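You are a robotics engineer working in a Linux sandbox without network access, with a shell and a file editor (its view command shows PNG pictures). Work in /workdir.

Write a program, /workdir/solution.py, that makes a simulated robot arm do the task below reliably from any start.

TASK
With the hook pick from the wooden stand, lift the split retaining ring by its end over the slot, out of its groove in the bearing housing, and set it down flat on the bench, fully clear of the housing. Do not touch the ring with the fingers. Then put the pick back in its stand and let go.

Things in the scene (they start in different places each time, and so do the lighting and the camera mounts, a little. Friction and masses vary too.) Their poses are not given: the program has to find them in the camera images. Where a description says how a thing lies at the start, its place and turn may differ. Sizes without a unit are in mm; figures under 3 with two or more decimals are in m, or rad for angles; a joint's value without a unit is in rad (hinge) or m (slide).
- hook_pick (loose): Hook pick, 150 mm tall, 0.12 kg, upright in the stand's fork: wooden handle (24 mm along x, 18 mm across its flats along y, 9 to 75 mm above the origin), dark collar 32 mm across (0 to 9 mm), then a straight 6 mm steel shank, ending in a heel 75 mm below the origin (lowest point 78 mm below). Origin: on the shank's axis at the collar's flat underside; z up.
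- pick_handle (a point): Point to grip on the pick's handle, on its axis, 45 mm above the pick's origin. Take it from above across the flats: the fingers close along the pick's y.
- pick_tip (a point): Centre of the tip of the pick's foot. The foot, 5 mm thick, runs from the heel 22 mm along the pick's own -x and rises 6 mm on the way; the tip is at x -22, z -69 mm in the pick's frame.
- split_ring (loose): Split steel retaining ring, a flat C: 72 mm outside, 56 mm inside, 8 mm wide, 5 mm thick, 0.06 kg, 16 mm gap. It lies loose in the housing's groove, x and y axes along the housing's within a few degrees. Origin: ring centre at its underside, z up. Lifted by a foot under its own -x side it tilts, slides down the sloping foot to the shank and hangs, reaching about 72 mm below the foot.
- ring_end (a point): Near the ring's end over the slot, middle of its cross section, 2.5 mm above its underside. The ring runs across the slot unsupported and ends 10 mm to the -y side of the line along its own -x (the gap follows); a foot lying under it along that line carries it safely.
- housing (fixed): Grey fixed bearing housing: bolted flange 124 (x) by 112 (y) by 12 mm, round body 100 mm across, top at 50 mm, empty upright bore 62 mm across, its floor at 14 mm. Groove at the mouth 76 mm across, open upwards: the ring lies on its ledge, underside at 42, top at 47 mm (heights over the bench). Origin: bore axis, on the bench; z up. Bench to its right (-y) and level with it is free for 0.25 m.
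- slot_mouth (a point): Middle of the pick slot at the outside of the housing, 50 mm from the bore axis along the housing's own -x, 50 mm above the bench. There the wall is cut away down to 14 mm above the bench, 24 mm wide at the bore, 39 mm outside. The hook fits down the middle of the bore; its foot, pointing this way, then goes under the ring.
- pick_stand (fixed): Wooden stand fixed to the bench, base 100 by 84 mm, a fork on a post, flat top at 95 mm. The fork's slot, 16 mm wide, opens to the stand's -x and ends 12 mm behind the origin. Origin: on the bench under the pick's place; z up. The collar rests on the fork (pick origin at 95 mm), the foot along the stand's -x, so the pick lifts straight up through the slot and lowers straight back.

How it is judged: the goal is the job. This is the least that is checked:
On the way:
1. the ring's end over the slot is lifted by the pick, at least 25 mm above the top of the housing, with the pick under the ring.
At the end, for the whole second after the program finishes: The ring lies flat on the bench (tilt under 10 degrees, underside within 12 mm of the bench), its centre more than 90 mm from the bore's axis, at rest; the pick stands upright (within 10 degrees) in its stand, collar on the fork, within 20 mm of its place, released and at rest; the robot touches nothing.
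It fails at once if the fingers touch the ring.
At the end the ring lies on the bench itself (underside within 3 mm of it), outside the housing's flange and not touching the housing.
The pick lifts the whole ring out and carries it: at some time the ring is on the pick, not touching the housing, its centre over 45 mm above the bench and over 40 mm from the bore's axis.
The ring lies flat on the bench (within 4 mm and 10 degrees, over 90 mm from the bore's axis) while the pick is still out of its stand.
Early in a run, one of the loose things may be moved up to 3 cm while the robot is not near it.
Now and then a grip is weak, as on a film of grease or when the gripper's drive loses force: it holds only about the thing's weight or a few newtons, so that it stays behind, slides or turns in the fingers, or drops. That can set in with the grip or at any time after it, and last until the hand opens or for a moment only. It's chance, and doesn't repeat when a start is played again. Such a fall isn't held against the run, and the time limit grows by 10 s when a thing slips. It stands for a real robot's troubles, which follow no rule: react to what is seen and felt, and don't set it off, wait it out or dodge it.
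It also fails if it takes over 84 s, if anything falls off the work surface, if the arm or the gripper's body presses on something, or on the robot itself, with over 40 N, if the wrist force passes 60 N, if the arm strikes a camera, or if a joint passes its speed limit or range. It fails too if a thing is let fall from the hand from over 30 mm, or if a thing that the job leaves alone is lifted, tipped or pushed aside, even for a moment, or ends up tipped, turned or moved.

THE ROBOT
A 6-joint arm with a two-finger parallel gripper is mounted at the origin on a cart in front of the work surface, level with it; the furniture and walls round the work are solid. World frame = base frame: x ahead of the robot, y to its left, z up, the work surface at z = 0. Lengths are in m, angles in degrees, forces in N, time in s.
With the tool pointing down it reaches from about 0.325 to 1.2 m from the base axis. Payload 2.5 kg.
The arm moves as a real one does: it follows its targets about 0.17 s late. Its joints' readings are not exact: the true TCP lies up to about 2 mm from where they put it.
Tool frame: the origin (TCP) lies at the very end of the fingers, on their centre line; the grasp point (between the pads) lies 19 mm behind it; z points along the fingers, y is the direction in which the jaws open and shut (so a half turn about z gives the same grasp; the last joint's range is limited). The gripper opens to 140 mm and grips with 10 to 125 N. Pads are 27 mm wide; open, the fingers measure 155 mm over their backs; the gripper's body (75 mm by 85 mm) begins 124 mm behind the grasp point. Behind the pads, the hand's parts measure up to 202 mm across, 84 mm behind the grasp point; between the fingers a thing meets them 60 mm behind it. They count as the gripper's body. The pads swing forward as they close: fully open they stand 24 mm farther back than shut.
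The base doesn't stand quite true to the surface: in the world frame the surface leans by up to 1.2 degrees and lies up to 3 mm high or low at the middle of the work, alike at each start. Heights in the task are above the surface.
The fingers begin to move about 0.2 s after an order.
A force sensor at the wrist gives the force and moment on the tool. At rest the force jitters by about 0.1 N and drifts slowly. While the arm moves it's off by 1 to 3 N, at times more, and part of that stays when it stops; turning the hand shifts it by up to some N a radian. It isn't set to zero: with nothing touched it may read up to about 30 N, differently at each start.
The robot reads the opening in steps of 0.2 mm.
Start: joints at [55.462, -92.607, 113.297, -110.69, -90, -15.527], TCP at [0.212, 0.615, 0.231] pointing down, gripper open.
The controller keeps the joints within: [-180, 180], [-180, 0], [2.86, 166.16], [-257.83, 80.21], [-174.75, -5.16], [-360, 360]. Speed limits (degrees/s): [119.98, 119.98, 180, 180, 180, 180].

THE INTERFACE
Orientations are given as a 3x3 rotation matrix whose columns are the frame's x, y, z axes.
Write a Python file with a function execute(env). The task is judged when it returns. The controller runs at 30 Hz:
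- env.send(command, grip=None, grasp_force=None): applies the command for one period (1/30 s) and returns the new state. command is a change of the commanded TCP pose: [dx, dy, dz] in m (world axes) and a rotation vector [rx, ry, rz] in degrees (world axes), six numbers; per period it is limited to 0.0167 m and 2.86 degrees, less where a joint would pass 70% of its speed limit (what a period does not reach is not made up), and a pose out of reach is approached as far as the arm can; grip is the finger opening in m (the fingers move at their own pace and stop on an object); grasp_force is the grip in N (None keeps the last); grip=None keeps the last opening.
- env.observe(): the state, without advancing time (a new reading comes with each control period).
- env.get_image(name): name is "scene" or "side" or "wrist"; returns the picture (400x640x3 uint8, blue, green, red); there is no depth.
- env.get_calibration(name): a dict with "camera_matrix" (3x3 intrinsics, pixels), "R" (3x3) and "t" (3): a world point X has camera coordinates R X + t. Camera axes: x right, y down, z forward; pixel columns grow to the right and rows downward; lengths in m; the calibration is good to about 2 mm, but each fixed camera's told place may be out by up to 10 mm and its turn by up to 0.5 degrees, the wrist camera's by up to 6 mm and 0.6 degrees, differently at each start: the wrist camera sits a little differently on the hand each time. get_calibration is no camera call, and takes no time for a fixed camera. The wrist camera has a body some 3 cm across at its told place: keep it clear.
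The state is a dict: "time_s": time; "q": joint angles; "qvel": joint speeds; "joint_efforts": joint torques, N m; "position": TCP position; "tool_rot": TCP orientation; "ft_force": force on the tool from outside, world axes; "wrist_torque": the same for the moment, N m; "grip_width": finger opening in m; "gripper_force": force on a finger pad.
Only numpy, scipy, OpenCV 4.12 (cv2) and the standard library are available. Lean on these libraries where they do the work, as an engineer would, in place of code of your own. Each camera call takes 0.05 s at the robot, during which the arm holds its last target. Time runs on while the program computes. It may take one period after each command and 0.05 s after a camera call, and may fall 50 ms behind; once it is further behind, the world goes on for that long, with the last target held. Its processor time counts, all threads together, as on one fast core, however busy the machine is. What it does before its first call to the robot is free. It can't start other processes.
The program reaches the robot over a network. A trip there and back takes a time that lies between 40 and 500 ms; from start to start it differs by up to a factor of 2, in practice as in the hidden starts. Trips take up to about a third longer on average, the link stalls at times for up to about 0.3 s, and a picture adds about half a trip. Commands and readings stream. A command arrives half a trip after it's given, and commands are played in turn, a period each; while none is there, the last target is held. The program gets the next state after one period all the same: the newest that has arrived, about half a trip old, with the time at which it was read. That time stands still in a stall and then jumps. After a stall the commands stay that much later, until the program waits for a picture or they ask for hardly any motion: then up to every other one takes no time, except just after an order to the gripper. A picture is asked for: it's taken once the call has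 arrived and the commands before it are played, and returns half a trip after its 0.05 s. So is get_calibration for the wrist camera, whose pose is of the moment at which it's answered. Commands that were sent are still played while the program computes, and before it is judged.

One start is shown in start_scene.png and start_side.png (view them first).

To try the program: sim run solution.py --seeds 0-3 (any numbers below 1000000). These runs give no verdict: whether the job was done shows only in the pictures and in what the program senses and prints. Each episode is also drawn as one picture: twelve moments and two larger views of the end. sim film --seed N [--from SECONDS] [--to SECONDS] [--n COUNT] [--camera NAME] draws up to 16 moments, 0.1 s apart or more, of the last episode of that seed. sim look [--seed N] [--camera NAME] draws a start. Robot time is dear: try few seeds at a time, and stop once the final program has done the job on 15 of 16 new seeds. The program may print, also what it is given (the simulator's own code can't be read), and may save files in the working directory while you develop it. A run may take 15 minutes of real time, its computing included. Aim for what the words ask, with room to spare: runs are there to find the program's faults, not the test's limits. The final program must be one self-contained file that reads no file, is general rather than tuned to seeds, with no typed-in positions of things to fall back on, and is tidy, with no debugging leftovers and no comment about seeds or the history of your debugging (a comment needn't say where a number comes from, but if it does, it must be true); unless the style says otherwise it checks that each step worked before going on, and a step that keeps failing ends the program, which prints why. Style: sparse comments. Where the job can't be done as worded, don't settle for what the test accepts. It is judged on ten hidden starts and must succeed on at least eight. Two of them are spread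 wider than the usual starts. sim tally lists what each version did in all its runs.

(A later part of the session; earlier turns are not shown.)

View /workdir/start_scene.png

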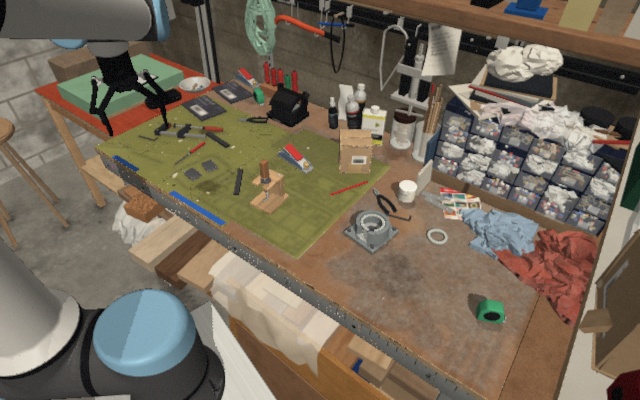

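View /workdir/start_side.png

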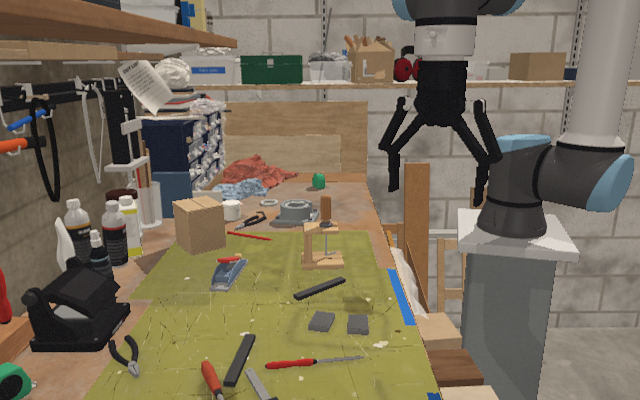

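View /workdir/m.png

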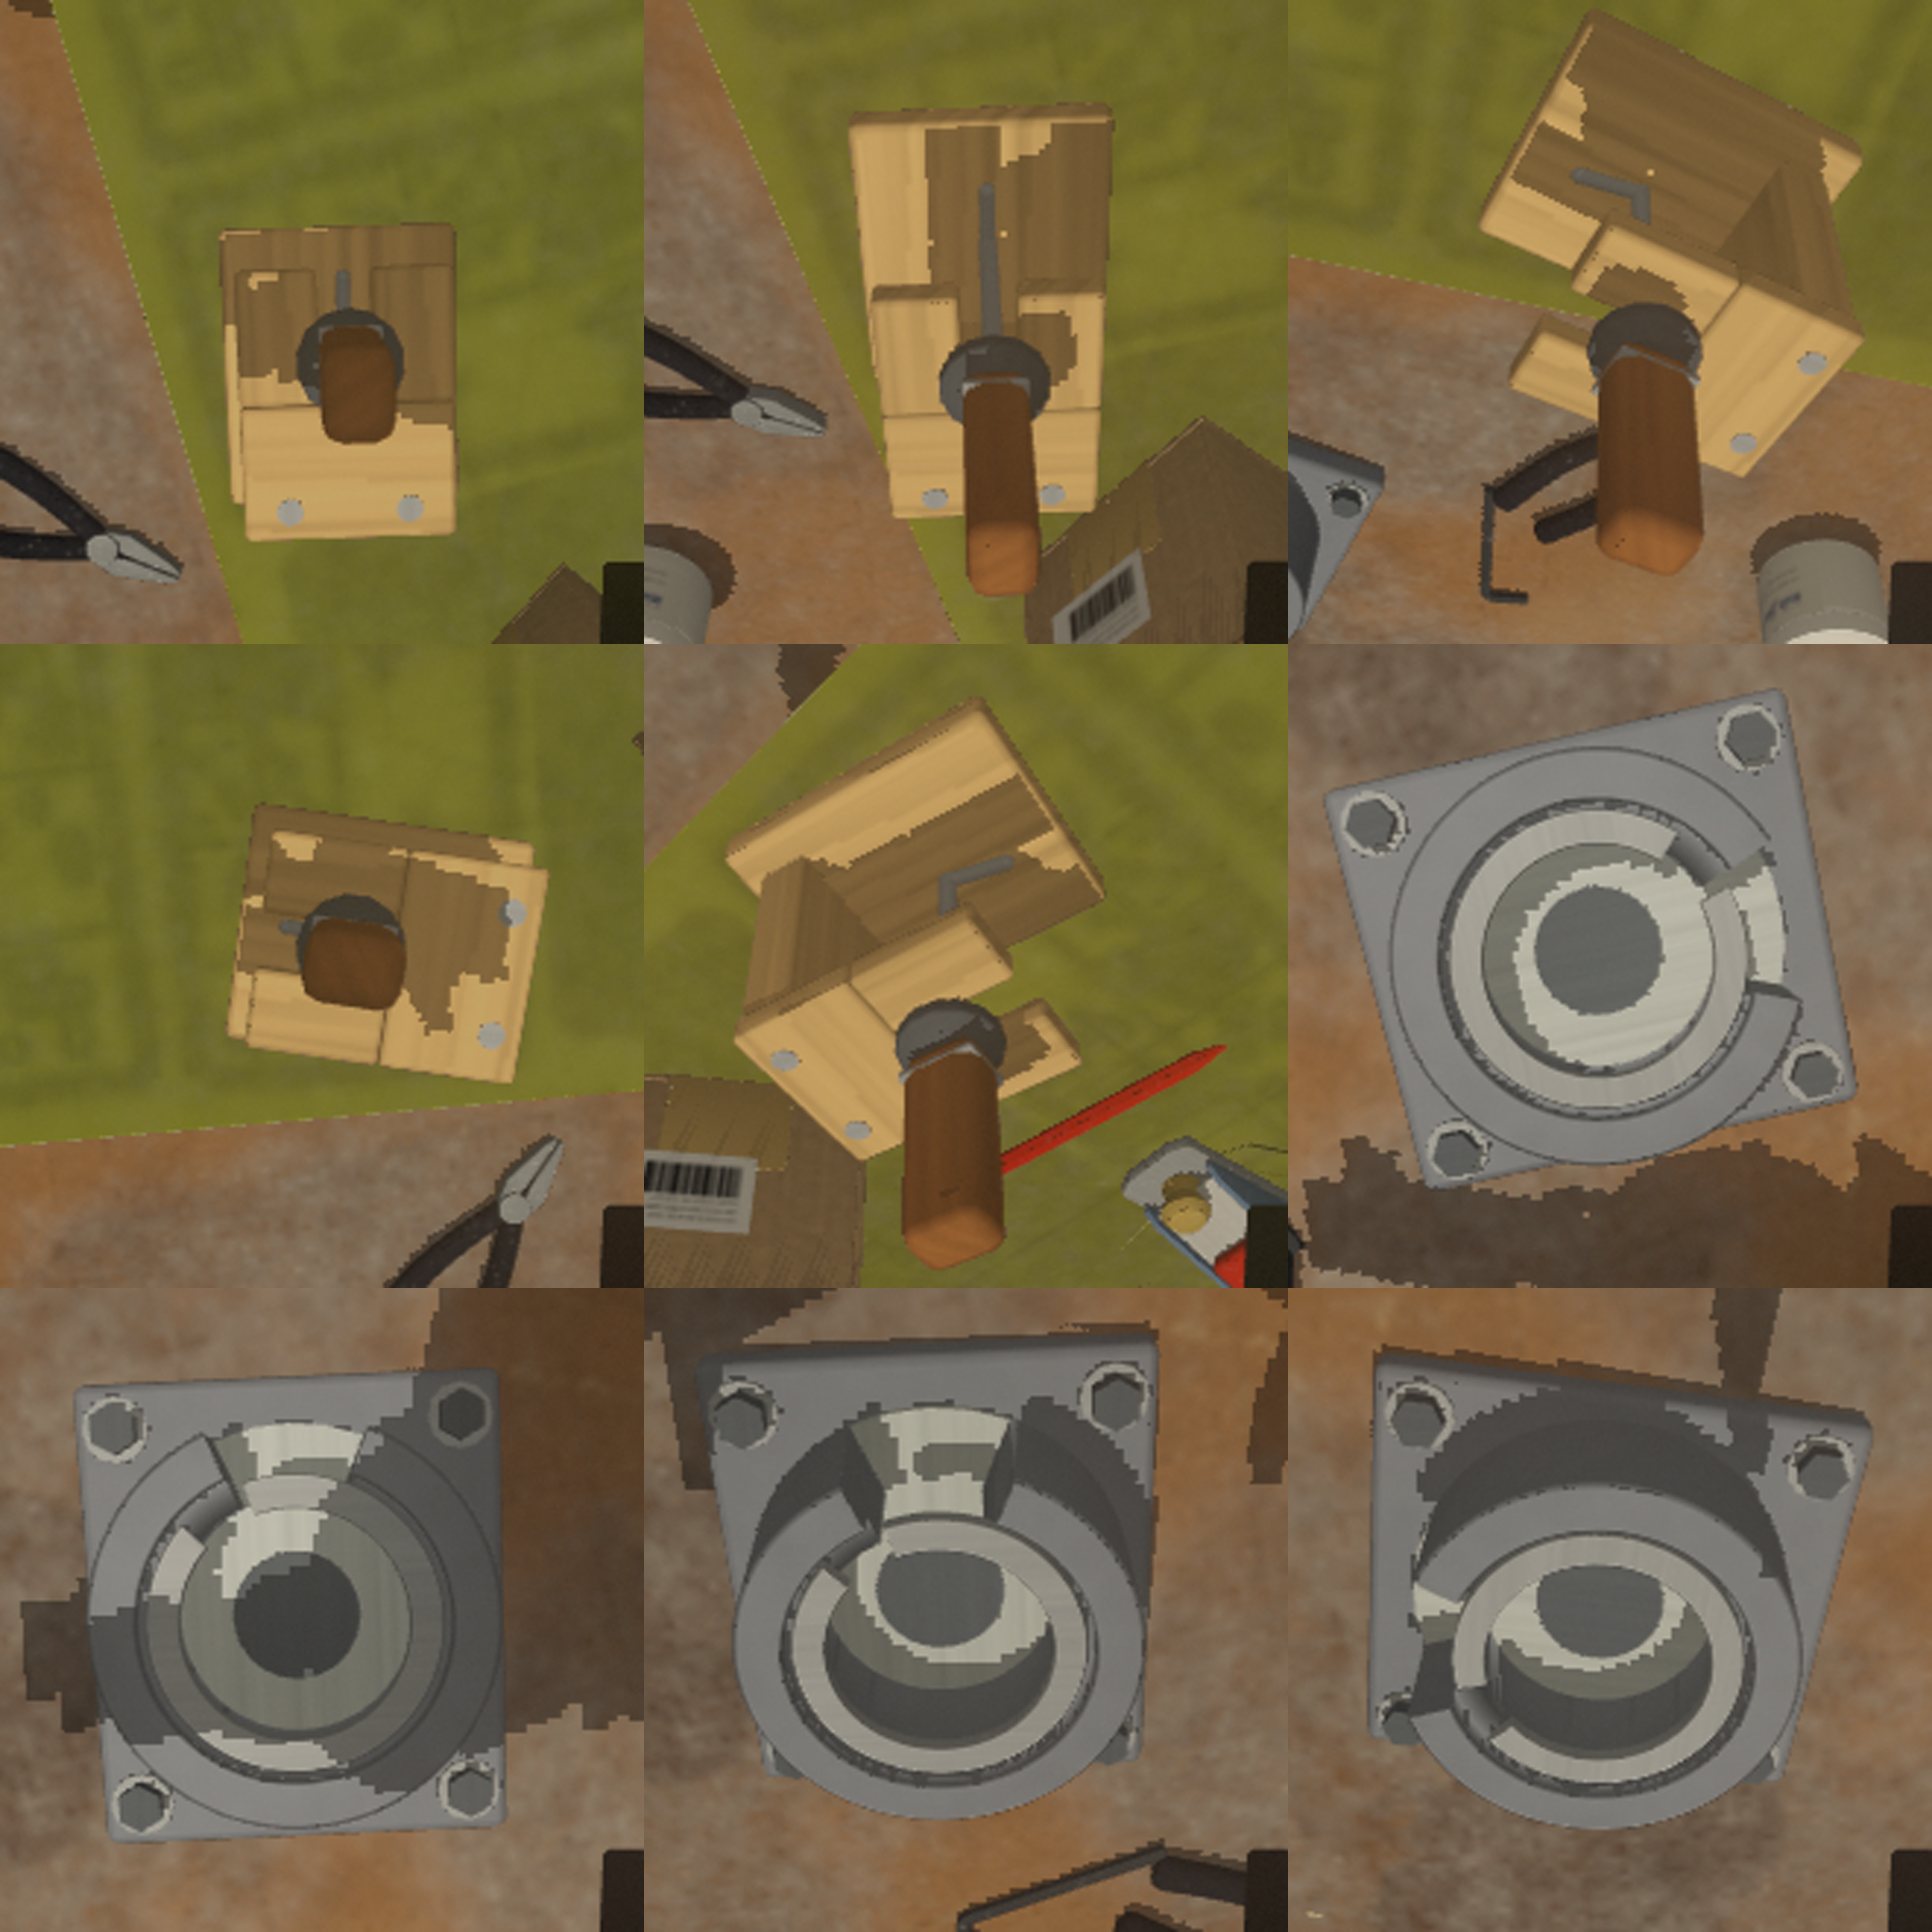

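```bash
cd /workdir; cat > t2.py <<'E'
import cv2,numpy as np,pickle
np.set_printoptions(precision=1,suppress=True)
V,log=pickle.load(open('d/p1.pkl','rb'));V=V[2:]
def ray(X,Y):
    X*=1980/1932;Y*=1980/1932
    k=2+int(X//660)+3*int(Y//660);u=(X%660+.5)/3-.5+210;v=(Y%660+.5)/3-.5+40
    c=V[k]['c'];d=c['R'].T@np.linalg.solve(c['camera_matrix'],[u,v,1]);return -c['R'].T@c['t'],d/np.linalg.norm(d)
def tri(*P):
    A=0;b=0
    for p in P:
        o,d=ray(*p);M=np.eye(3)-np.outer(d,d);A=A+M;b=b+M@o
    return np.linalg.solve(A,b)*1000
def pl(p,z):
    o,d=ray(*p);return (o+d*(z/1000-o[2])/d[2])*1000
s1=tri((290,511),(934,498),(1742,443),(784,1060),(491,1035));s2=tri((410,508),(1052,494),(1811,362),(857,1130),(513,912))
print(s1,s2)
z=(s1[2]+s2[2])/2;ey=(s2-s1);ey[2]=0;ey/=np.linalg.norm(ey);R=np.array([[ey[1],-ey[0],0],ey,[0,0,1]]);o=(s1+s2)/2-[0,0,95]
for n,p in dict(fb=(247,541),fb2=(456,535),t1=(238,271),t2=(316,270),t3=(372,267),t4=(452,266),seam=(245,408),s1=(290,511)).items(): print(n,R@(pl(p,z)-o))
print('collar',R@(pl((350,361),z+9)-o))
print('base',R@(tri((220,231),(851,125),(1481,222),(985,712))-o),R@(tri((455,224),(1112,116),(1597,24),(1104,893))-o))
for p in [(1860,160),(1790,163),(1722,255),(727,862),(803,858),(765,875),(880,935)]: print(p,R@(pl(p,z-95+10)-o))
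print('tip',R@(tri((343,276),(986,190),(1580,176),(1008,862))-o))
b=[tri((1748,737),(113,1428),(742,1415)),tri((1813,1071),(461,1411),(1114,1398),(1419,1416)),tri((1459,1153),(468,1787),(1822,1468)),tri((1373,823),(142,1803))]
print(b,np.mean(b,0),tri((1598,950),(297,1614),(940,1592),(1600,1603)))
for p in [(233,1614),(360,1614)]: print(pl(p,14+z-95))
E
python3 t2.py
```

```text
[695.8 248.1  99.1] [694.9 284.   98.3]
fb [ 11.6 -31.4  95. ]
fb2 [11.3 31.2 95. ]
t1 [-68.4 -30.9  95. ]
t2 [-68.1  -8.6  95. ]
t3 [-68.6   7.5  95. ]
t4 [-68.3  30.4  95. ]
seam [-28.7 -30.4  95. ]
s1 [  2.7 -18.2  95. ]
collar [-42.9   0.5 104. ]
base [-80.3 -41.4  10.2] [-79.9  39.6   8.3]
(1860, 160) [11.4 40.1 10. ]
(1790, 163) [-7.6 28.5 10. ]
(1722, 255) [ -7.2 -12.7  10. ]
(727, 862) [ 22.9 -37.1  10. ]
(803, 858) [  0.5 -25.3  10. ]
(765, 875) [ 15.5 -26.4  10. ]
(880, 935) [-2.9 14.7 10. ]
tip [-64.3   0.2  24.9]
[array([531.4, -17.5,  16.3]), array([525.7,  72.2,  17.5]), array([624.3,  77.2,  20.3]), array([624.2,  -8.7,  50.4])] [576.4  30.8  26.1] [577.3  29.7  19.7]
[579.   11.   17.7]
[579.1  44.8  17.7]
```

```bash
cd /workdir; cat > vis.py <<'E'
"""Lift a split retaining ring out of a bearing housing with a hook pick."""
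import cv2
import numpy as np
from scipy.optimize import least_squares
from scipy.spatial import ConvexHull
from scipy.spatial.transform import Rotation

cv2.setNumThreads(1)
MM = 1e-3
DEG = np.pi / 180


class Failed(Exception):
    pass


# ---------------------------------------------------------------- frames

def pose(xyz=(0, 0, 0), rotvec=(0, 0, 0)):
    T = np.eye(4)
    T[:3, :3] = cv2.Rodrigues(np.array(rotvec, float))[0]
    T[:3, 3] = xyz
    return T


def frame(R, p):
    T = np.eye(4)
    T[:3, :3], T[:3, 3] = R, p
    return T


def shift(x=0.0, y=0.0, z=0.0):
    return frame(np.eye(3), np.array([x, y, z]) * MM)


def turn(axis, degrees):
    return pose(rotvec=np.eye(3)["xyz".index(axis)] * degrees * DEG)


def inv(T):
    return frame(T[:3, :3].T, -T[:3, :3].T @ T[:3, 3])


def apply(T, P):
    return P @ T[:3, :3].T + T[:3, 3]


def rotvec(T):
    return Rotation.from_matrix(T[:3, :3]).as_rotvec()


def heading(T):
    return np.arctan2(T[1, 0], T[0, 0]) / DEG


def lean(T):
    return np.arccos(np.clip(T[2, 2], -1, 1)) / DEG


def unit(v):
    return v / np.maximum(np.linalg.norm(v, axis=-1, keepdims=True), 1e-12)


# ---------------------------------------------------------------- shapes (given in mm)

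# Colours as (log R/G, log B/G), which shadows hardly change.
COLOURS = {"wood": (0.21, -0.50), "handle": (0.50, -0.58), "steel": (0.0, 0.0)}


class Solid:
    """The convex hull of some points, grown by a radius."""

    def __init__(self, points, radius, colour, outlined=True):
        self.points, self.radius = np.array(points, float) * MM, radius * MM
        self.colour, self.outlined = colour, outlined
        skin = self.points[:, None] + np.vstack([np.eye(3), -np.eye(3)]) * self.radius
        self.planes = np.unique(ConvexHull(skin.reshape(-1, 3)).equations.round(6), axis=0)

    def crossing(self, eye, P):
        """Where the rays from the eye enter the solid (1 is at P, inf is a miss)."""
        slope = (P - eye) @ self.planes[:, :3].T
        t = -(self.planes[:, :3] @ eye + self.planes[:, 3] + 0.3 * MM) / (slope + 1e-12)
        enter = np.where(slope < 0, t, 0).max(1)
        return np.where(enter < np.where(slope > 0, t, np.inf).min(1), enter, np.inf)


def box(x, y, z, radius, colour, outlined=True):
    x, y, z = [(a + radius, b - radius) for a, b in (x, y, z)]
    return Solid([(a, b, c) for a in x for b in y for c in z], radius, colour, outlined)


def arc(radius, z, start=0, stop=360, centre=(0, 0), count=24):
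    a = np.linspace(start, stop, count + 1) * DEG
    return np.c_[centre[0] + radius * np.cos(a), centre[1] + radius * np.sin(a), np.full(len(a), z)]


def drum(radius, z, colour, count=24):
    return Solid(np.vstack([arc(radius, h, count=count)[1:] for h in z]), 0, colour)


class Shape:
    """Solids that give outlines and hide things, and lines drawn on their upper faces."""

    def __init__(self, solids, lines=()):
        self.solids, self.lines = solids, [np.array(p, float) * MM for p in lines]


CORNERS = [(a, b) for a in (-1, 1) for b in (-1, 1)]
STAND = Shape(
    [box((-38, 62), (-42, 42), (0, 10), 1.5, "wood"), box((34, 52), (-31, 31), (8, 87), 1.5, "wood"),
     box((12, 52), (-31, 31), (85, 95), 1.5, "wood"), box((-26, 14), (-31, -8), (85, 95), 1.5, "wood"),
     box((-26, 14), (8, 31), (85, 95), 1.5, "wood")],
    [arc(4, 95.3, centre=(43, y), count=12) for y in (-18, 18)])
PICK = Shape(
    [box((-12, 12), (-9, 9), (9, 75), 4, "handle"), drum(16, (0, 9), "steel"),
     Solid([(0, 0, 0), (0, 0, -75)], 3, "steel"), Solid([(0, 0, -75), (-22, 0, -69)], 2.5, "steel")])
HOUSING = Shape(
    [box((-62, 62), (-56, 56), (0, 12), 1.5, "steel"), drum(50, (12, 50), "steel", 36)],
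    [arc(38, 50, -155, 155, count=36), arc(50, 50, -155, 155, count=36)]
    + [[(-35, s * 14.9, 50), (-46, s * 19.5, 50)] for s in (-1, 1)]
    + [arc(8.5, 13.5, centre=(49 * a, 43 * b), count=12) for a, b in CORNERS])
RING = Shape([], [arc(r, 5, -133, 198, count=36) for r in (28, 36)])


def spaced(P, uv, step):
    """Points along a polyline, a fixed number of pixels apart, with their image normals."""
    side = np.diff(uv, axis=0)
    run = np.r_[0, np.cumsum(np.linalg.norm(side, axis=1))]
    s = np.arange(step / 2, run[-1], step)
    i = np.searchsorted(run, s) - 1
    share = ((s - run[i]) / (run[i + 1] - run[i]))[:, None]
    return P[i] + share * (P[i + 1] - P[i]), unit(side[i] @ [[0, -1], [1, 0]])


def project(K, P):
    return P[..., :2] / np.maximum(P[..., 2:], 1e-3) * K[0, 0] + K[:2, 2]


def outline(K, shape, T, others=(), step=3.0):
    """Visible edge points of a shape at T in the camera frame: points, normals, colour index or -1."""
    eye = inv(T)[:3, 3]
    points, normals, source = [], [], []
    for k, solid in enumerate(shape.solids):
        if solid.outlined:
            uv = project(K, apply(T, solid.points))
            i = cv2.convexHull(uv.astype(np.float32), returnPoints=False).ravel()
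            i = np.r_[i, i[0]]
            P, n = spaced(solid.points[i], uv[i], step)
            ray, out = unit(P - eye), n @ T[:2, :3]
            points.append(P + solid.radius * unit(out - ray * (out * ray).sum(1, keepdims=True)))
            normals.append(n)
            source.append(np.full(len(n), k))
    for line in shape.lines:
        P, n = spaced(line, project(K, apply(T, line)), step)
        points.append(P), normals.append(n), source.append(np.full(len(n), -1))
    P, n, source = np.vstack(points), np.vstack(normals), np.concatenate(source)
    colour = np.array([list(COLOURS).index(s.colour) for s in shape.solids] + [-1])[source]
    keep = np.ones(len(P), bool)
    for k, solid in enumerate(shape.solids):
        t = solid.crossing(eye, P)
        merges = np.isfinite(t) & (colour == list(COLOURS).index(solid.colour))
        keep &= (source == k) | ~((t < 0.998) | merges)
    for other, S in others:
        for solid in other.solids:
            keep &= solid.crossing(inv(S)[:3, 3], apply(inv(S) @ T, P)) > 0.998
    return P[keep], n[keep], colour[keep]


# ---------------------------------------------------------------- pictures

class View:
    """A picture with its intrinsics, the camera's told pose and, for the wrist, the tool's pose."""

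    def __init__(self, image, K, camera, tool=None):
        self.K, self.camera, self.tool = K, camera, tool
        smooth = cv2.GaussianBlur(image.astype(np.float32), (0, 0), 0.7)
        b, g, r = cv2.split(cv2.log(smooth + 6))
        self.features = cv2.merge([r - g, b - g, g])
        self.usable = np.zeros(image.shape[:2], np.uint8)
        self.usable[3:-3, 3:-3] = 1
        if tool is not None:
            fingers = (smooth.max(2) < 26).astype(np.uint8)
            self.usable &= 1 - cv2.dilate(cv2.morphologyEx(fingers, cv2.MORPH_OPEN, np.ones((5, 5))), np.ones((7, 7)))
        self._maps = None

    def edges(self, uv, n, colour, reach):
        """Offset along each normal to the best edge within reach, and that edge's weight."""
        s = np.arange(-reach - 1.5, reach + 1.6, 0.5)
        grid = (uv[:, None] + s[:, None] * n[:, None]).astype(np.float32)
        profile = cv2.remap(self.features, grid, None, cv2.INTER_LINEAR, borderMode=cv2.BORDER_REPLICATE)
        profile[..., 2] *= np.where(colour < 0, 0.5, 0.15)[:, None]
        strength = np.linalg.norm(profile[:, 4:] - profile[:, :-4], axis=2)
        s, rows = s[2:-2], np.arange(len(uv))
        peak = (strength[:, 1:-1] >= strength[:, :-2]) & (strength[:, 1:-1] >= strength[:, 2:])
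        merit = peak * np.sqrt(strength[:, 1:-1]) * np.exp(-0.5 * (s[1:-1] / reach) ** 2)
        i = merit.argmax(1) + 1
        a, b, c = (strength[rows, i + k] for k in (-1, 0, 1))
        offset = s[i] + 0.25 * np.clip((a - c) / np.minimum(a - 2 * b + c, -1e-6), -1, 1)
        seen = cv2.remap(self.usable, grid[:, len(s) // 2 + 2][:, None], None, cv2.INTER_NEAREST).ravel() > 0
        return offset, np.clip((b - 0.02) / 0.08, 0, 1) * (merit.max(1) > 0), seen

    def maps(self):
        """Eight edge directions and the three colours, each scored 0 to 1 per pixel."""
        if self._maps is None:
            f = self.features * np.float32([1, 1, 0.3])
            gx, gy = (cv2.Sobel(f, -1, d, 1 - d, scale=0.25) for d in (1, 0))
            xx, yy, xy = (cv2.transform(p, np.ones((1, 3))) for p in (gx * gx, gy * gy, gx * gy))
            gain = self.usable / (xx + yy + 0.07 ** 2)
            maps = []
            for a in np.arange(8) * np.pi / 4:
                along = np.maximum((xx - yy) * float(np.cos(a)) + 2 * xy * float(np.sin(a)), 0) * gain
                maps.append(cv2.GaussianBlur(cv2.dilate(along, np.ones((3, 3))), (3, 3), 0))
            for a, b in COLOURS.values():
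                maps.append(np.exp(-0.5 * (((f[..., 0] - a) / 0.09) ** 2 + ((f[..., 1] - b) / 0.14) ** 2)))
            self._maps = np.pad(np.float32(maps), ((0, 0), (PAD, PAD), (PAD, PAD)))
        return self._maps

    def ray(self, uv):
        return self.camera[:3, :3] @ np.r_[(uv - self.K[:2, 2]) / self.K[0, 0], 1]

    def on_level(self, uv, z):
        eye, ray = self.camera[:3, 3], self.ray(uv)
        return eye + ray * (z - eye[2]) / ray[2]

    def pixel(self, P):
        return project(self.K, apply(inv(self.camera), P))


PAD = 160


def match(view, layout, reach, stride=1, step=3.0):
    """Slide a layout of (shape, pose) over the picture: best score and the level shift that gives it."""
    maps, seen = view.maps(), [(shape, inv(view.camera) @ T) for shape, T in layout]
    edge_taps, colour_taps = [], []
    for k, (shape, T) in enumerate(seen):
        P, n, colour = outline(view.K, shape, T, seen[:k] + seen[k + 1:], step)
        uv = project(view.K, apply(T, P))
        edge_taps.append(np.c_[np.round(np.arctan2(n[:, 1], n[:, 0]) * 8 / np.pi) % 8, uv])
        colour_taps.append(np.c_[8 + colour, uv - 2 * n][colour >= 0])
    score = np.zeros((2 * reach // stride + 1,) * 2, np.float32)
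    for taps, share in ((edge_taps, 0.65), (colour_taps, 0.35)):
        taps, total = np.round(np.vstack(taps)).astype(int), np.zeros_like(score)
        for k, u, v in (taps + [0, PAD - reach, PAD - reach]).tolist():
            if 0 <= u < maps.shape[2] - 2 * reach and 0 <= v < maps.shape[1] - 2 * reach:
                total += maps[k, v:v + 2 * reach + 1:stride, u:u + 2 * reach + 1:stride]
        score += total * share / max(len(taps), 1)
    _, best, _, at = cv2.minMaxLoc(score)
    middle = layout[0][1][:3, 3] + [0, 0, 0.03]
    return best, view.on_level(view.pixel(middle) + np.array(at) * stride - reach, middle[2]) - middle


def refine(views, camera, layout, x, prior, sigma, reaches):
    """Fit x so that layout(x), seen from camera(x, view), lies on the pictures' edges.

    Also returns, per view and shape, the share of the visible outline that found an edge.
    """
    for reach in (*reaches, None):
        terms, support = [], np.zeros((len(views), len(layout(x))))
        for v, view in enumerate(views):
            seen = [(shape, inv(camera(x, view)) @ T) for shape, T in layout(x)]
            for k, (shape, T) in enumerate(seen):
                P, n, colour = outline(view.K, shape, T, seen[:k] + seen[k + 1:])
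                if len(P) == 0:
                    continue
                uv = project(view.K, apply(T, P))
                offset, weight, usable = view.edges(uv, n, colour, reach or 3)
                support[v, k] = (usable * weight * (abs(offset) < 1.3)).sum() / max(usable.sum(), 0.3 * len(P))
                ok = usable & (weight > 0)
                terms.append((v, k, P[ok], n[ok], ((uv * n).sum(1) + offset)[ok], weight[ok]))
        if reach is None:
            return x, support
        scale = max(0.6, reach / 4)

        def residuals(z):
            y = prior + z * sigma
            cameras, poses = [inv(camera(y, view)) for view in views], [T for _, T in layout(y)]
            out = [z]
            for v, k, P, n, goal, weight in terms:
                r = (project(views[v].K, apply(cameras[v] @ poses[k], P)) * n).sum(1) - goal
                out.append(0.5 * weight * np.sign(r) * np.sqrt(np.log1p((r / scale) ** 2)))
            return np.concatenate(out)

        x = prior + sigma * least_squares(residuals, (x - prior) / sigma, max_nfev=6, ftol=1e-3).x
E
cat > dev.py <<'E'
import cv2,numpy as np
def draw(S,im,K,cam,layout,sc=3,crop=None):
    o=cv2.resize(im,None,fx=sc,fy=sc,interpolation=cv2.INTER_CUBIC)
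    seen=[(s,S.inv(cam)@T) for s,T in layout];U=[]
    for k,(s,T) in enumerate(seen):
        P,n,c=S.outline(K,s,T,seen[:k]+seen[k+1:]);uv=S.project(K,S.apply(T,P));U.append(uv)
        for p in uv:
            if abs(p).max()<2000: cv2.circle(o,tuple(int(round(a)) for a in (p+.5)*sc-.5),1,[(0,0,255),(255,255,0),(255,0,255),(0,255,0)][k%4],-1)
    if crop: x,y,w,h=crop;o=o[y*sc:(y+h)*sc,x*sc:(x+w)*sc]
    return o
def grid(I,n):
    I=list(I)
    while len(I)%n: I.append(np.zeros_like(I[0]))
    return np.vstack([np.hstack(I[k:k+n]) for k in range(0,len(I),n)])
E
cat > t3.py <<'E'
import pickle,time,vis as S
from vis import *
from dev import *
np.set_printoptions(precision=2,suppress=True,linewidth=150)
V,log=pickle.load(open('d/p1.pkl','rb'));V=V[4:]
views=[View(v['im'],v['c']['camera_matrix'],inv(frame(v['c']['R'],v['c']['t'])),frame(v['s']['tool_rot'],v['s']['position'])) for v in V]
def cam(x,v): return v.camera@pose(x[0:3],x[3:6])
def on(x,p): return pose([p[0],p[1],x[6]+x[7]*(p[0]-.6)+x[8]*(p[1]-.15)],[x[8],-x[7],0])@pose(rotvec=[0,0,p[2]])
def lay(x):
    st=on(x,x[9:12]);h=on(x,x[12:15])
    return [(STAND,st),(PICK,st@pose([x[15],x[16],.095],[0,0,x[17]])),(HOUSING,h),(RING,h@pose([x[18],x[19],.042],[0,0,x[20]]))]
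x0=np.r_[np.zeros(9),.653,.265,.025,.577,.03,.04,np.zeros(6)];x0[6]=.003
sig=np.r_[[.003]*3,[.006]*3,.003,.012,.012,.05,.05,.5,.05,.05,.5,.01,.003,.1,.002,.002,.1]
t=time.time();x,sup=refine(views,cam,lay,x0,x0,sig,(8,5,3,2,2));print(time.time()-t,x*1000,sup)
pickle.dump(x,open('d/x.pkl','wb'))
cv2.imwrite('m.png',grid([draw(S,V[k]['im'],views[k].K,cam(x,views[k]),lay(x),3,(210,40,220,220)) for k in range(9)],3))
E
OMP_NUM_THREADS=1 python3 t3.py
```

View /workdir/m.png

```text
1.1158561706542969 [  3.58  -2.79   0.69   1.27  -1.18   6.42  -0.93   8.23   0.69 651.5  266.98  27.84 576.84  31.06  35.97   0.81   1.91  63.8    0.     0.     0.  ] [[0.71 0.73 0.88 0.  ]
 [0.84 0.64 0.92 0.  ]
 [0.64 0.45 0.87 0.  ]
 [0.69 0.8  0.9  0.  ]
 [0.7  0.73 0.   0.  ]
 [0.8  0.   0.8  0.  ]
 [0.73 0.51 0.71 0.  ]
 [0.64 0.8  0.83 0.  ]
 [0.   0.   0.85 0.  ]
 [0.   0.   0.75 0.  ]]
```

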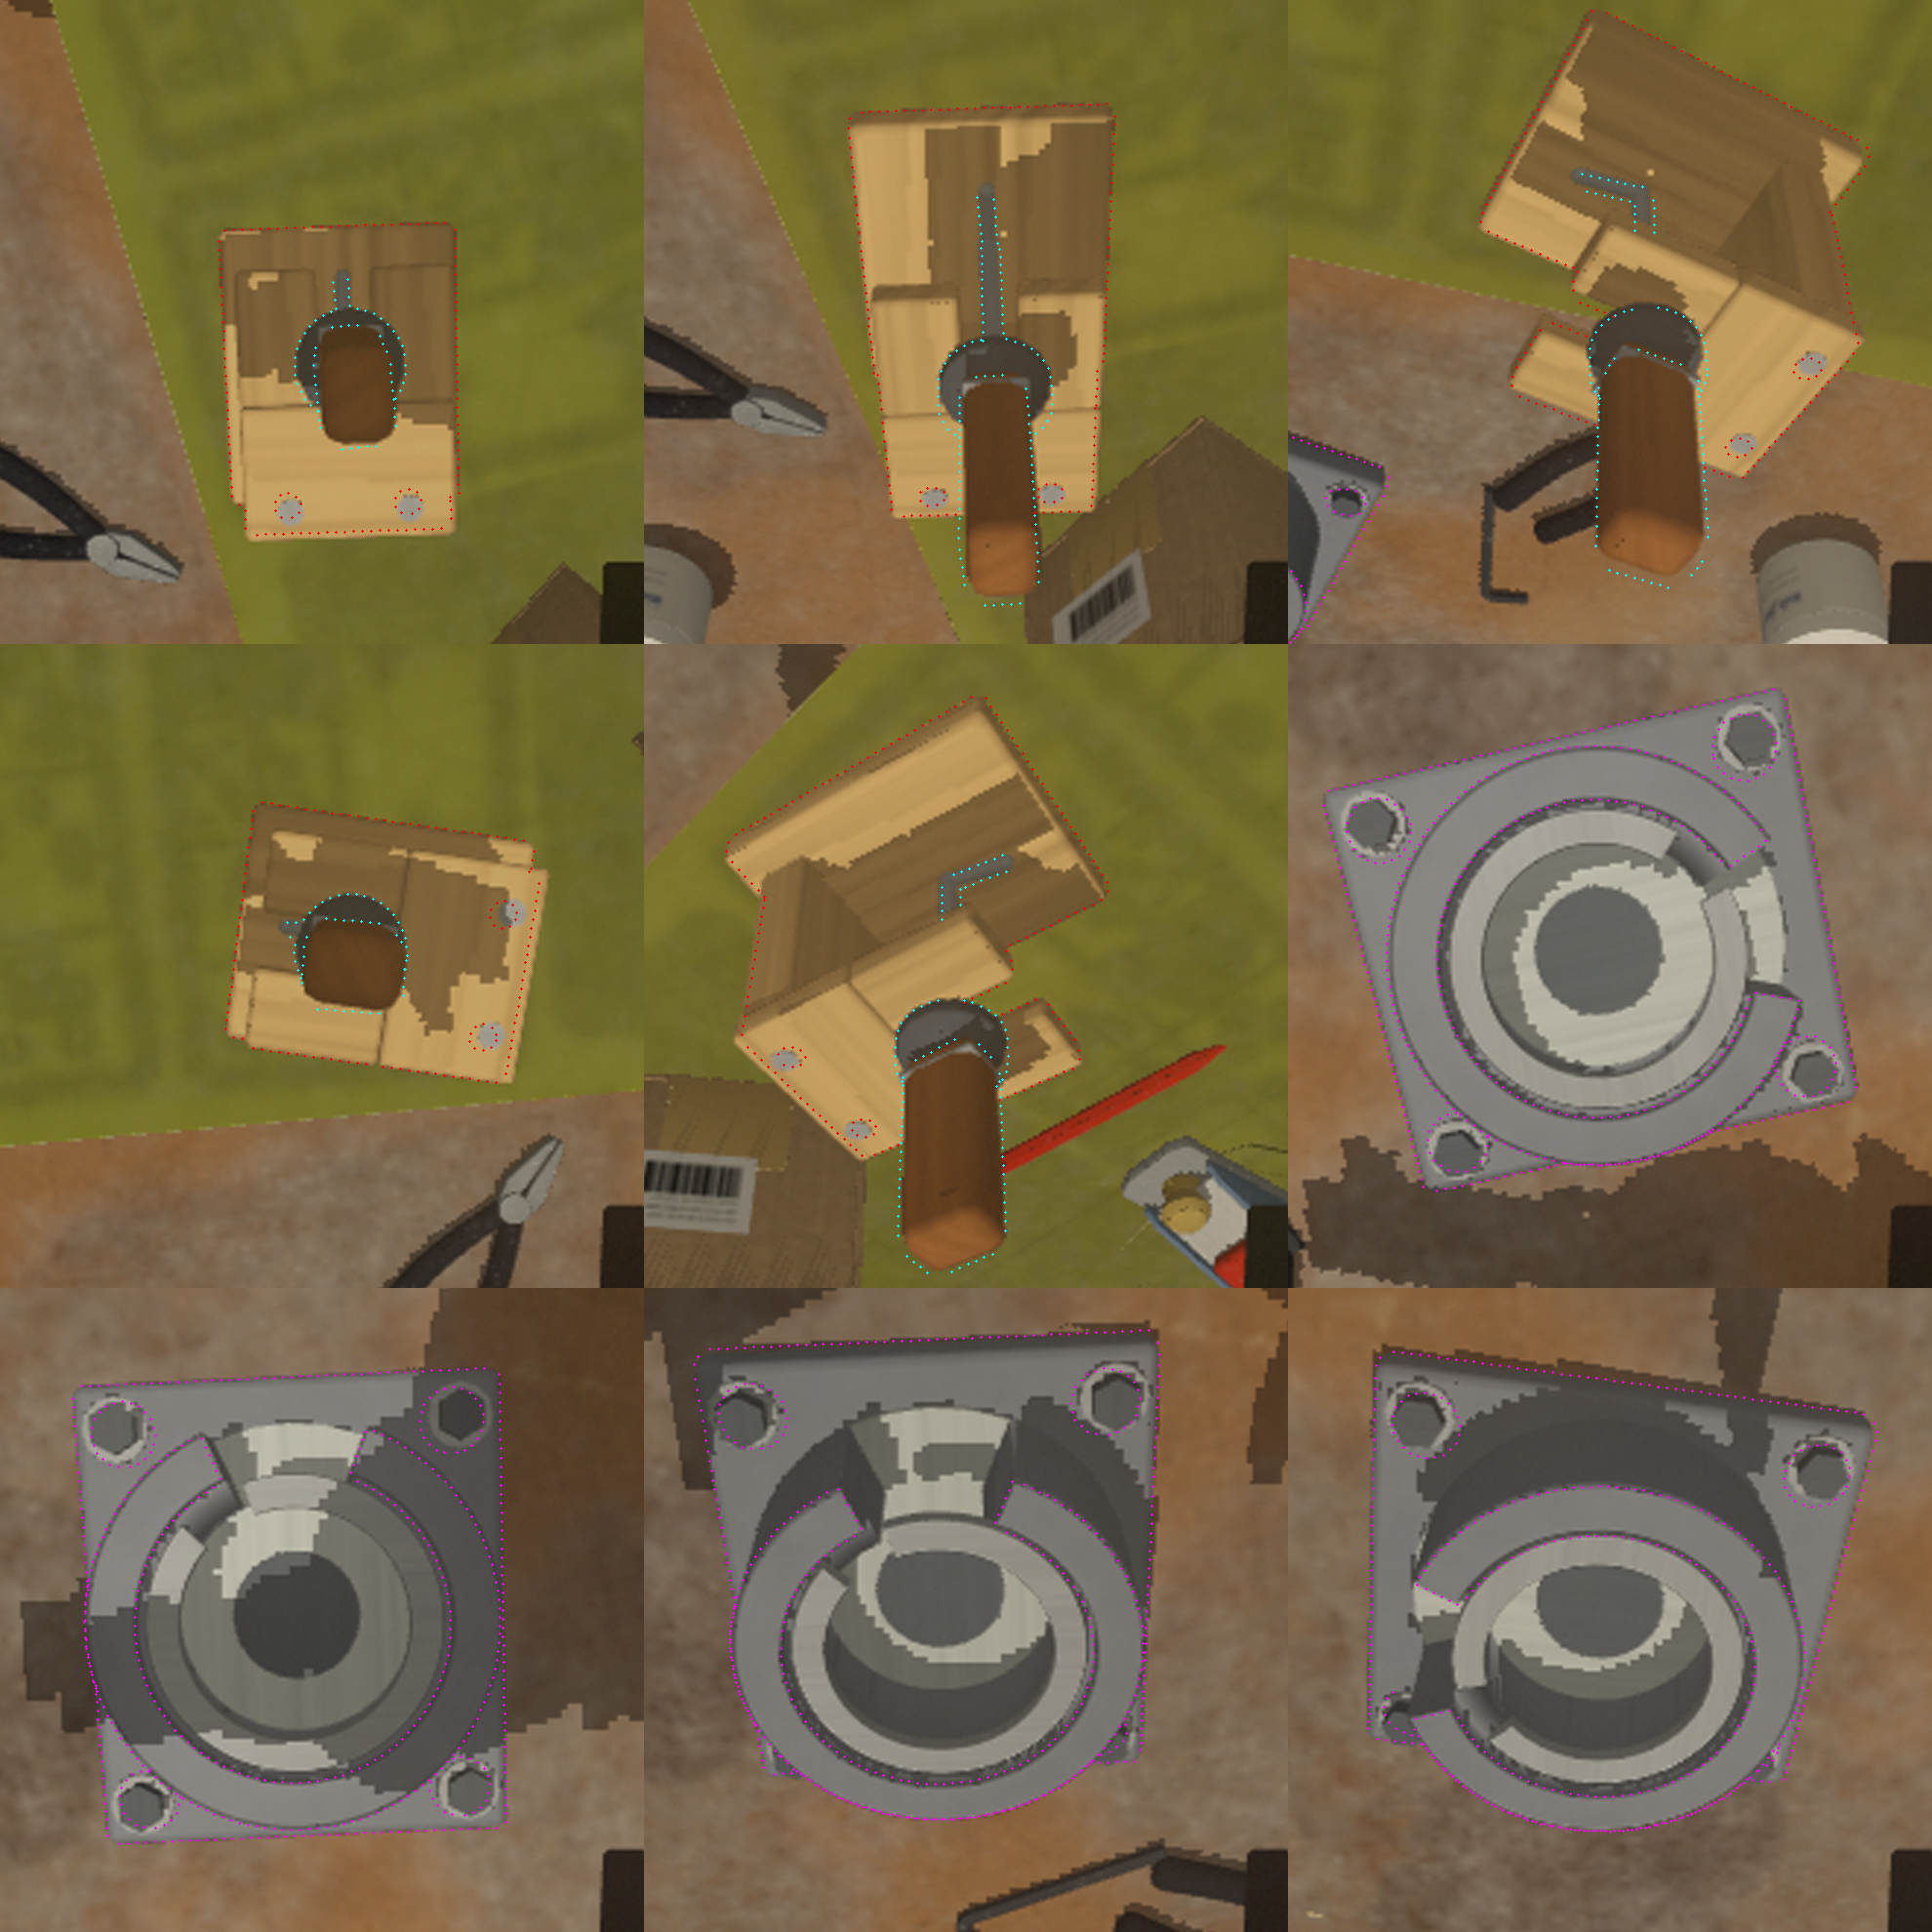

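```bash
cd /workdir; python3 - <<'E'
s=open('vis.py').read()
s=s.replace('''        self.points, self.radius = np.array(points, float) * MM, radius * MM
        self.colour, self.outlined = colour, outlined
        skin = self.points[:, None] + np.vstack([np.eye(3), -np.eye(3)]) * self.radius
        self.planes = np.unique(ConvexHull(skin.reshape(-1, 3)).equations.round(6), axis=0)
''','''        core = np.array(points, float)[:, None]
        fine = (core + BALL * radius).reshape(-1, 3) * MM
        coarse = (core + np.vstack([np.eye(3), -np.eye(3)]) * radius).reshape(-1, 3) * MM
        self.points, self.colour = fine[ConvexHull(fine).vertices], colour
        self.planes = np.unique(ConvexHull(coarse).equations.round(6), axis=0)
''').replace(", colour, outlined=True):",", colour):").replace("radius, colour, outlined)","radius, colour)")
s=s.replace('''

class Solid:''','''BALL = unit(np.array([p for p in np.ndindex(5, 5, 5) if {0, 4} & set(p)]) - 2.0)


class Solid:''',1)
a=s.index("        if solid.outlined:");b=s.index("    for line in shape.lines:")
s=s[:a]+'''        uv = project(K, apply(T, solid.points))
        i = cv2.convexHull(uv.astype(np.float32), returnPoints=False).ravel()
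        i = np.r_[i, i[0]]
        P, n = spaced(solid.points[i], uv[i], step)
        points.append(P), normals.append(n), source.append(np.full(len(n), k))
'''+s[b:]
open('vis.py','w').write(s)
E
cat > t4.py <<'E'
exec(open('t3.py').read().split("x0=np.r_")[0])
x=pickle.load(open('d/x.pkl','rb'))
D=dict(bx=-38,bh=10,br=1.5,px0=34,px1=52,py=31,fx1=53,fy=31,fz=85,tx=-26,sx=44,sy=18,sr=3.5,hr=5,hx=12,hy=9,ht=75,hb=9,cr=16,fr=2,wx=50,wy=44,wr=8.5,wz=13.5)
def build(d):
    global STAND,PICK,HOUSING
    g=type('o',(),d)
    STAND = Shape([box((g.bx, g.bx+100), (-42, 42), (0, g.bh), g.br, "wood"), box((g.px0, g.px1), (-g.py, g.py), (8, 87), g.br, "wood"),
     box((12, g.fx1), (-g.fy, g.fy), (g.fz, 95), g.br, "wood"), box((g.tx, 14), (-g.fy, -8), (g.fz, 95), g.br, "wood"),
     box((g.tx, 14), (8, g.fy), (g.fz, 95), g.br, "wood")],[arc(g.sr, 95.3, centre=(g.sx, y), count=12) for y in (-g.sy, g.sy)])
    PICK = Shape([box((-g.hx, g.hx), (-g.hy, g.hy), (g.hb, g.ht), g.hr, "handle"), drum(g.cr, (0, 9), "steel"),
     Solid([(0, 0, 0), (0, 0, -75)], 3, "steel"), Solid([(0, 0, -75), (-22, 0, -69)], 2.5, "steel")])
    HOUSING = Shape([box((-62, 62), (-56, 56), (0, 12), g.fr, "steel"), drum(50, (12, 46), "steel", 36)],
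    [arc(38, 50, -155, 155, count=36), arc(50, 50, -155, 155, count=36)]
    + [[(-35, s * 14.9, 50), (-46, s * 19.5, 50)] for s in (-1, 1)]
    + [arc(g.wr, g.wz, centre=(g.wx * a, g.wy * b), count=12) for a, b in CORNERS])
def score(k):
    tot=0;N=0
    for v in views[:5] if k<2 else views[5:]:
        seen=[(s,inv(cam(x,v))@T) for s,T in lay(x)];s,T=seen[k]
        P,n,c=outline(v.K,s,T,seen[:k]+seen[k+1:],1.0);o,w,u=v.edges(project(v.K,apply(T,P)),n,c,3)
        tot+=(u*w*np.exp(-o*o/1.0)).sum();N+=u.sum()
    return tot/N
sig=np.r_[[.003]*3,[.006]*3,.003,.012,.012,.05,.05,.5,.05,.05,.5,.01,.003,.1,.002,.002,.1]
x0=x.copy();x0[:9]=0;x0[15:]=0
for it in range(3):
    build(D);x,sup=refine(views,cam,lay,x,x0,sig,(3,2,2));print(x*1000,score(0),score(1),score(2))
    for key in D:
        k=1 if key[0] in 'hc' else 2 if key[0]=='w' or key=='fr' else 0
        c=[D[key]+e for e in (0,-2,-1,-.5,.5,1,2) if key[1]!='r' or .2<D[key]+e<(3.9 if key=='br' else 5.9 if key=='fr' else 8.5 if key=='hr' else 99)];sc=[]
        for e in c: build({**D,key:e});sc.append(score(k))
        D[key]=c[int(np.argmax(sc))]
    print(D)
build(D)
cv2.imwrite('m.png',grid([draw(S,V[k]['im'],views[k].K,cam(x,views[k]),lay(x),3,(210,40,220,220)) for k in (1,2,4,5,6,7)],3))
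E
OMP_NUM_THREADS=1 python3 t4.py
```

View /workdir/m.png

```text
[  3.84  -2.9    0.88   1.19  -1.9    6.43  -1.04   9.61  -3.13 651.68 266.92  27.7  576.81  30.96  35.75   0.62   1.54  23.05  -0.15   0.34   5.83] 0.577731910033388 0.5473910950004783 0.595218021929115
{'bx': -38.5, 'bh': 12, 'br': 1.5, 'px0': 33.5, 'px1': 53, 'py': 33, 'fx1': 54, 'fy': 31.5, 'fz': 84, 'tx': -26.5, 'sx': 45, 'sy': 18, 'sr': 4.0, 'hr': 6, 'hx': 12, 'hy': 8.5, 'ht': 74, 'hb': 11, 'cr': 15.5, 'fr': 2.5, 'wx': 49, 'wy': 44, 'wr': 7.5, 'wz': 15.5}
[  4.03  -2.95   0.97   0.97  -2.39   6.37  -1.09  10.8   -5.09 651.96 266.96  28.77 576.8   31.    36.32   0.45   1.39  15.85  -0.08   0.26  12.5 ] 0.6884367324137198 0.6724961114802891 0.6149850978255841
{'bx': -38.5, 'bh': 12.5, 'br': 2.0, 'px0': 31.5, 'px1': 52, 'py': 33, 'fx1': 54.5, 'fy': 32.0, 'fz': 84, 'tx': -26.5, 'sx': 45, 'sy': 18, 'sr': 4.0, 'hr': 5.5, 'hx': 12, 'hy': 8.5, 'ht': 73.5, 'hb': 12, 'cr': 15.5, 'fr': 2.5, 'wx': 49, 'wy': 44.5, 'wr': 7.5, 'wz': 14.5}
[  4.04  -3.     0.97   0.79  -2.39   6.42  -1.13  11.31  -6.03 651.9  266.95  27.72 576.81  30.99  36.23   0.59   1.3   10.01  -0.07   0.25  21.48] 0.7260642160574099 0.7004968168484429 0.6181235232428367
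{'bx': -38.5, 'bh': 13.0, 'br': 2.5, 'px0': 29.5, 'px1': 52.5, 'py': 33, 'fx1': 54.5, 'fy': 32.0, 'fz': 84, 'tx': -26.5, 'sx': 45, 'sy': 18, 'sr': 4.0, 'hr': 5.5, 'hx': 12, 'hy': 8.5, 'ht': 74.0, 'hb': 12.5, 'cr': 15.5, 'fr': 2.5, 'wx': 49, 'wy': 44.5, 'wr': 7.5, 'wz': 14.5}
```

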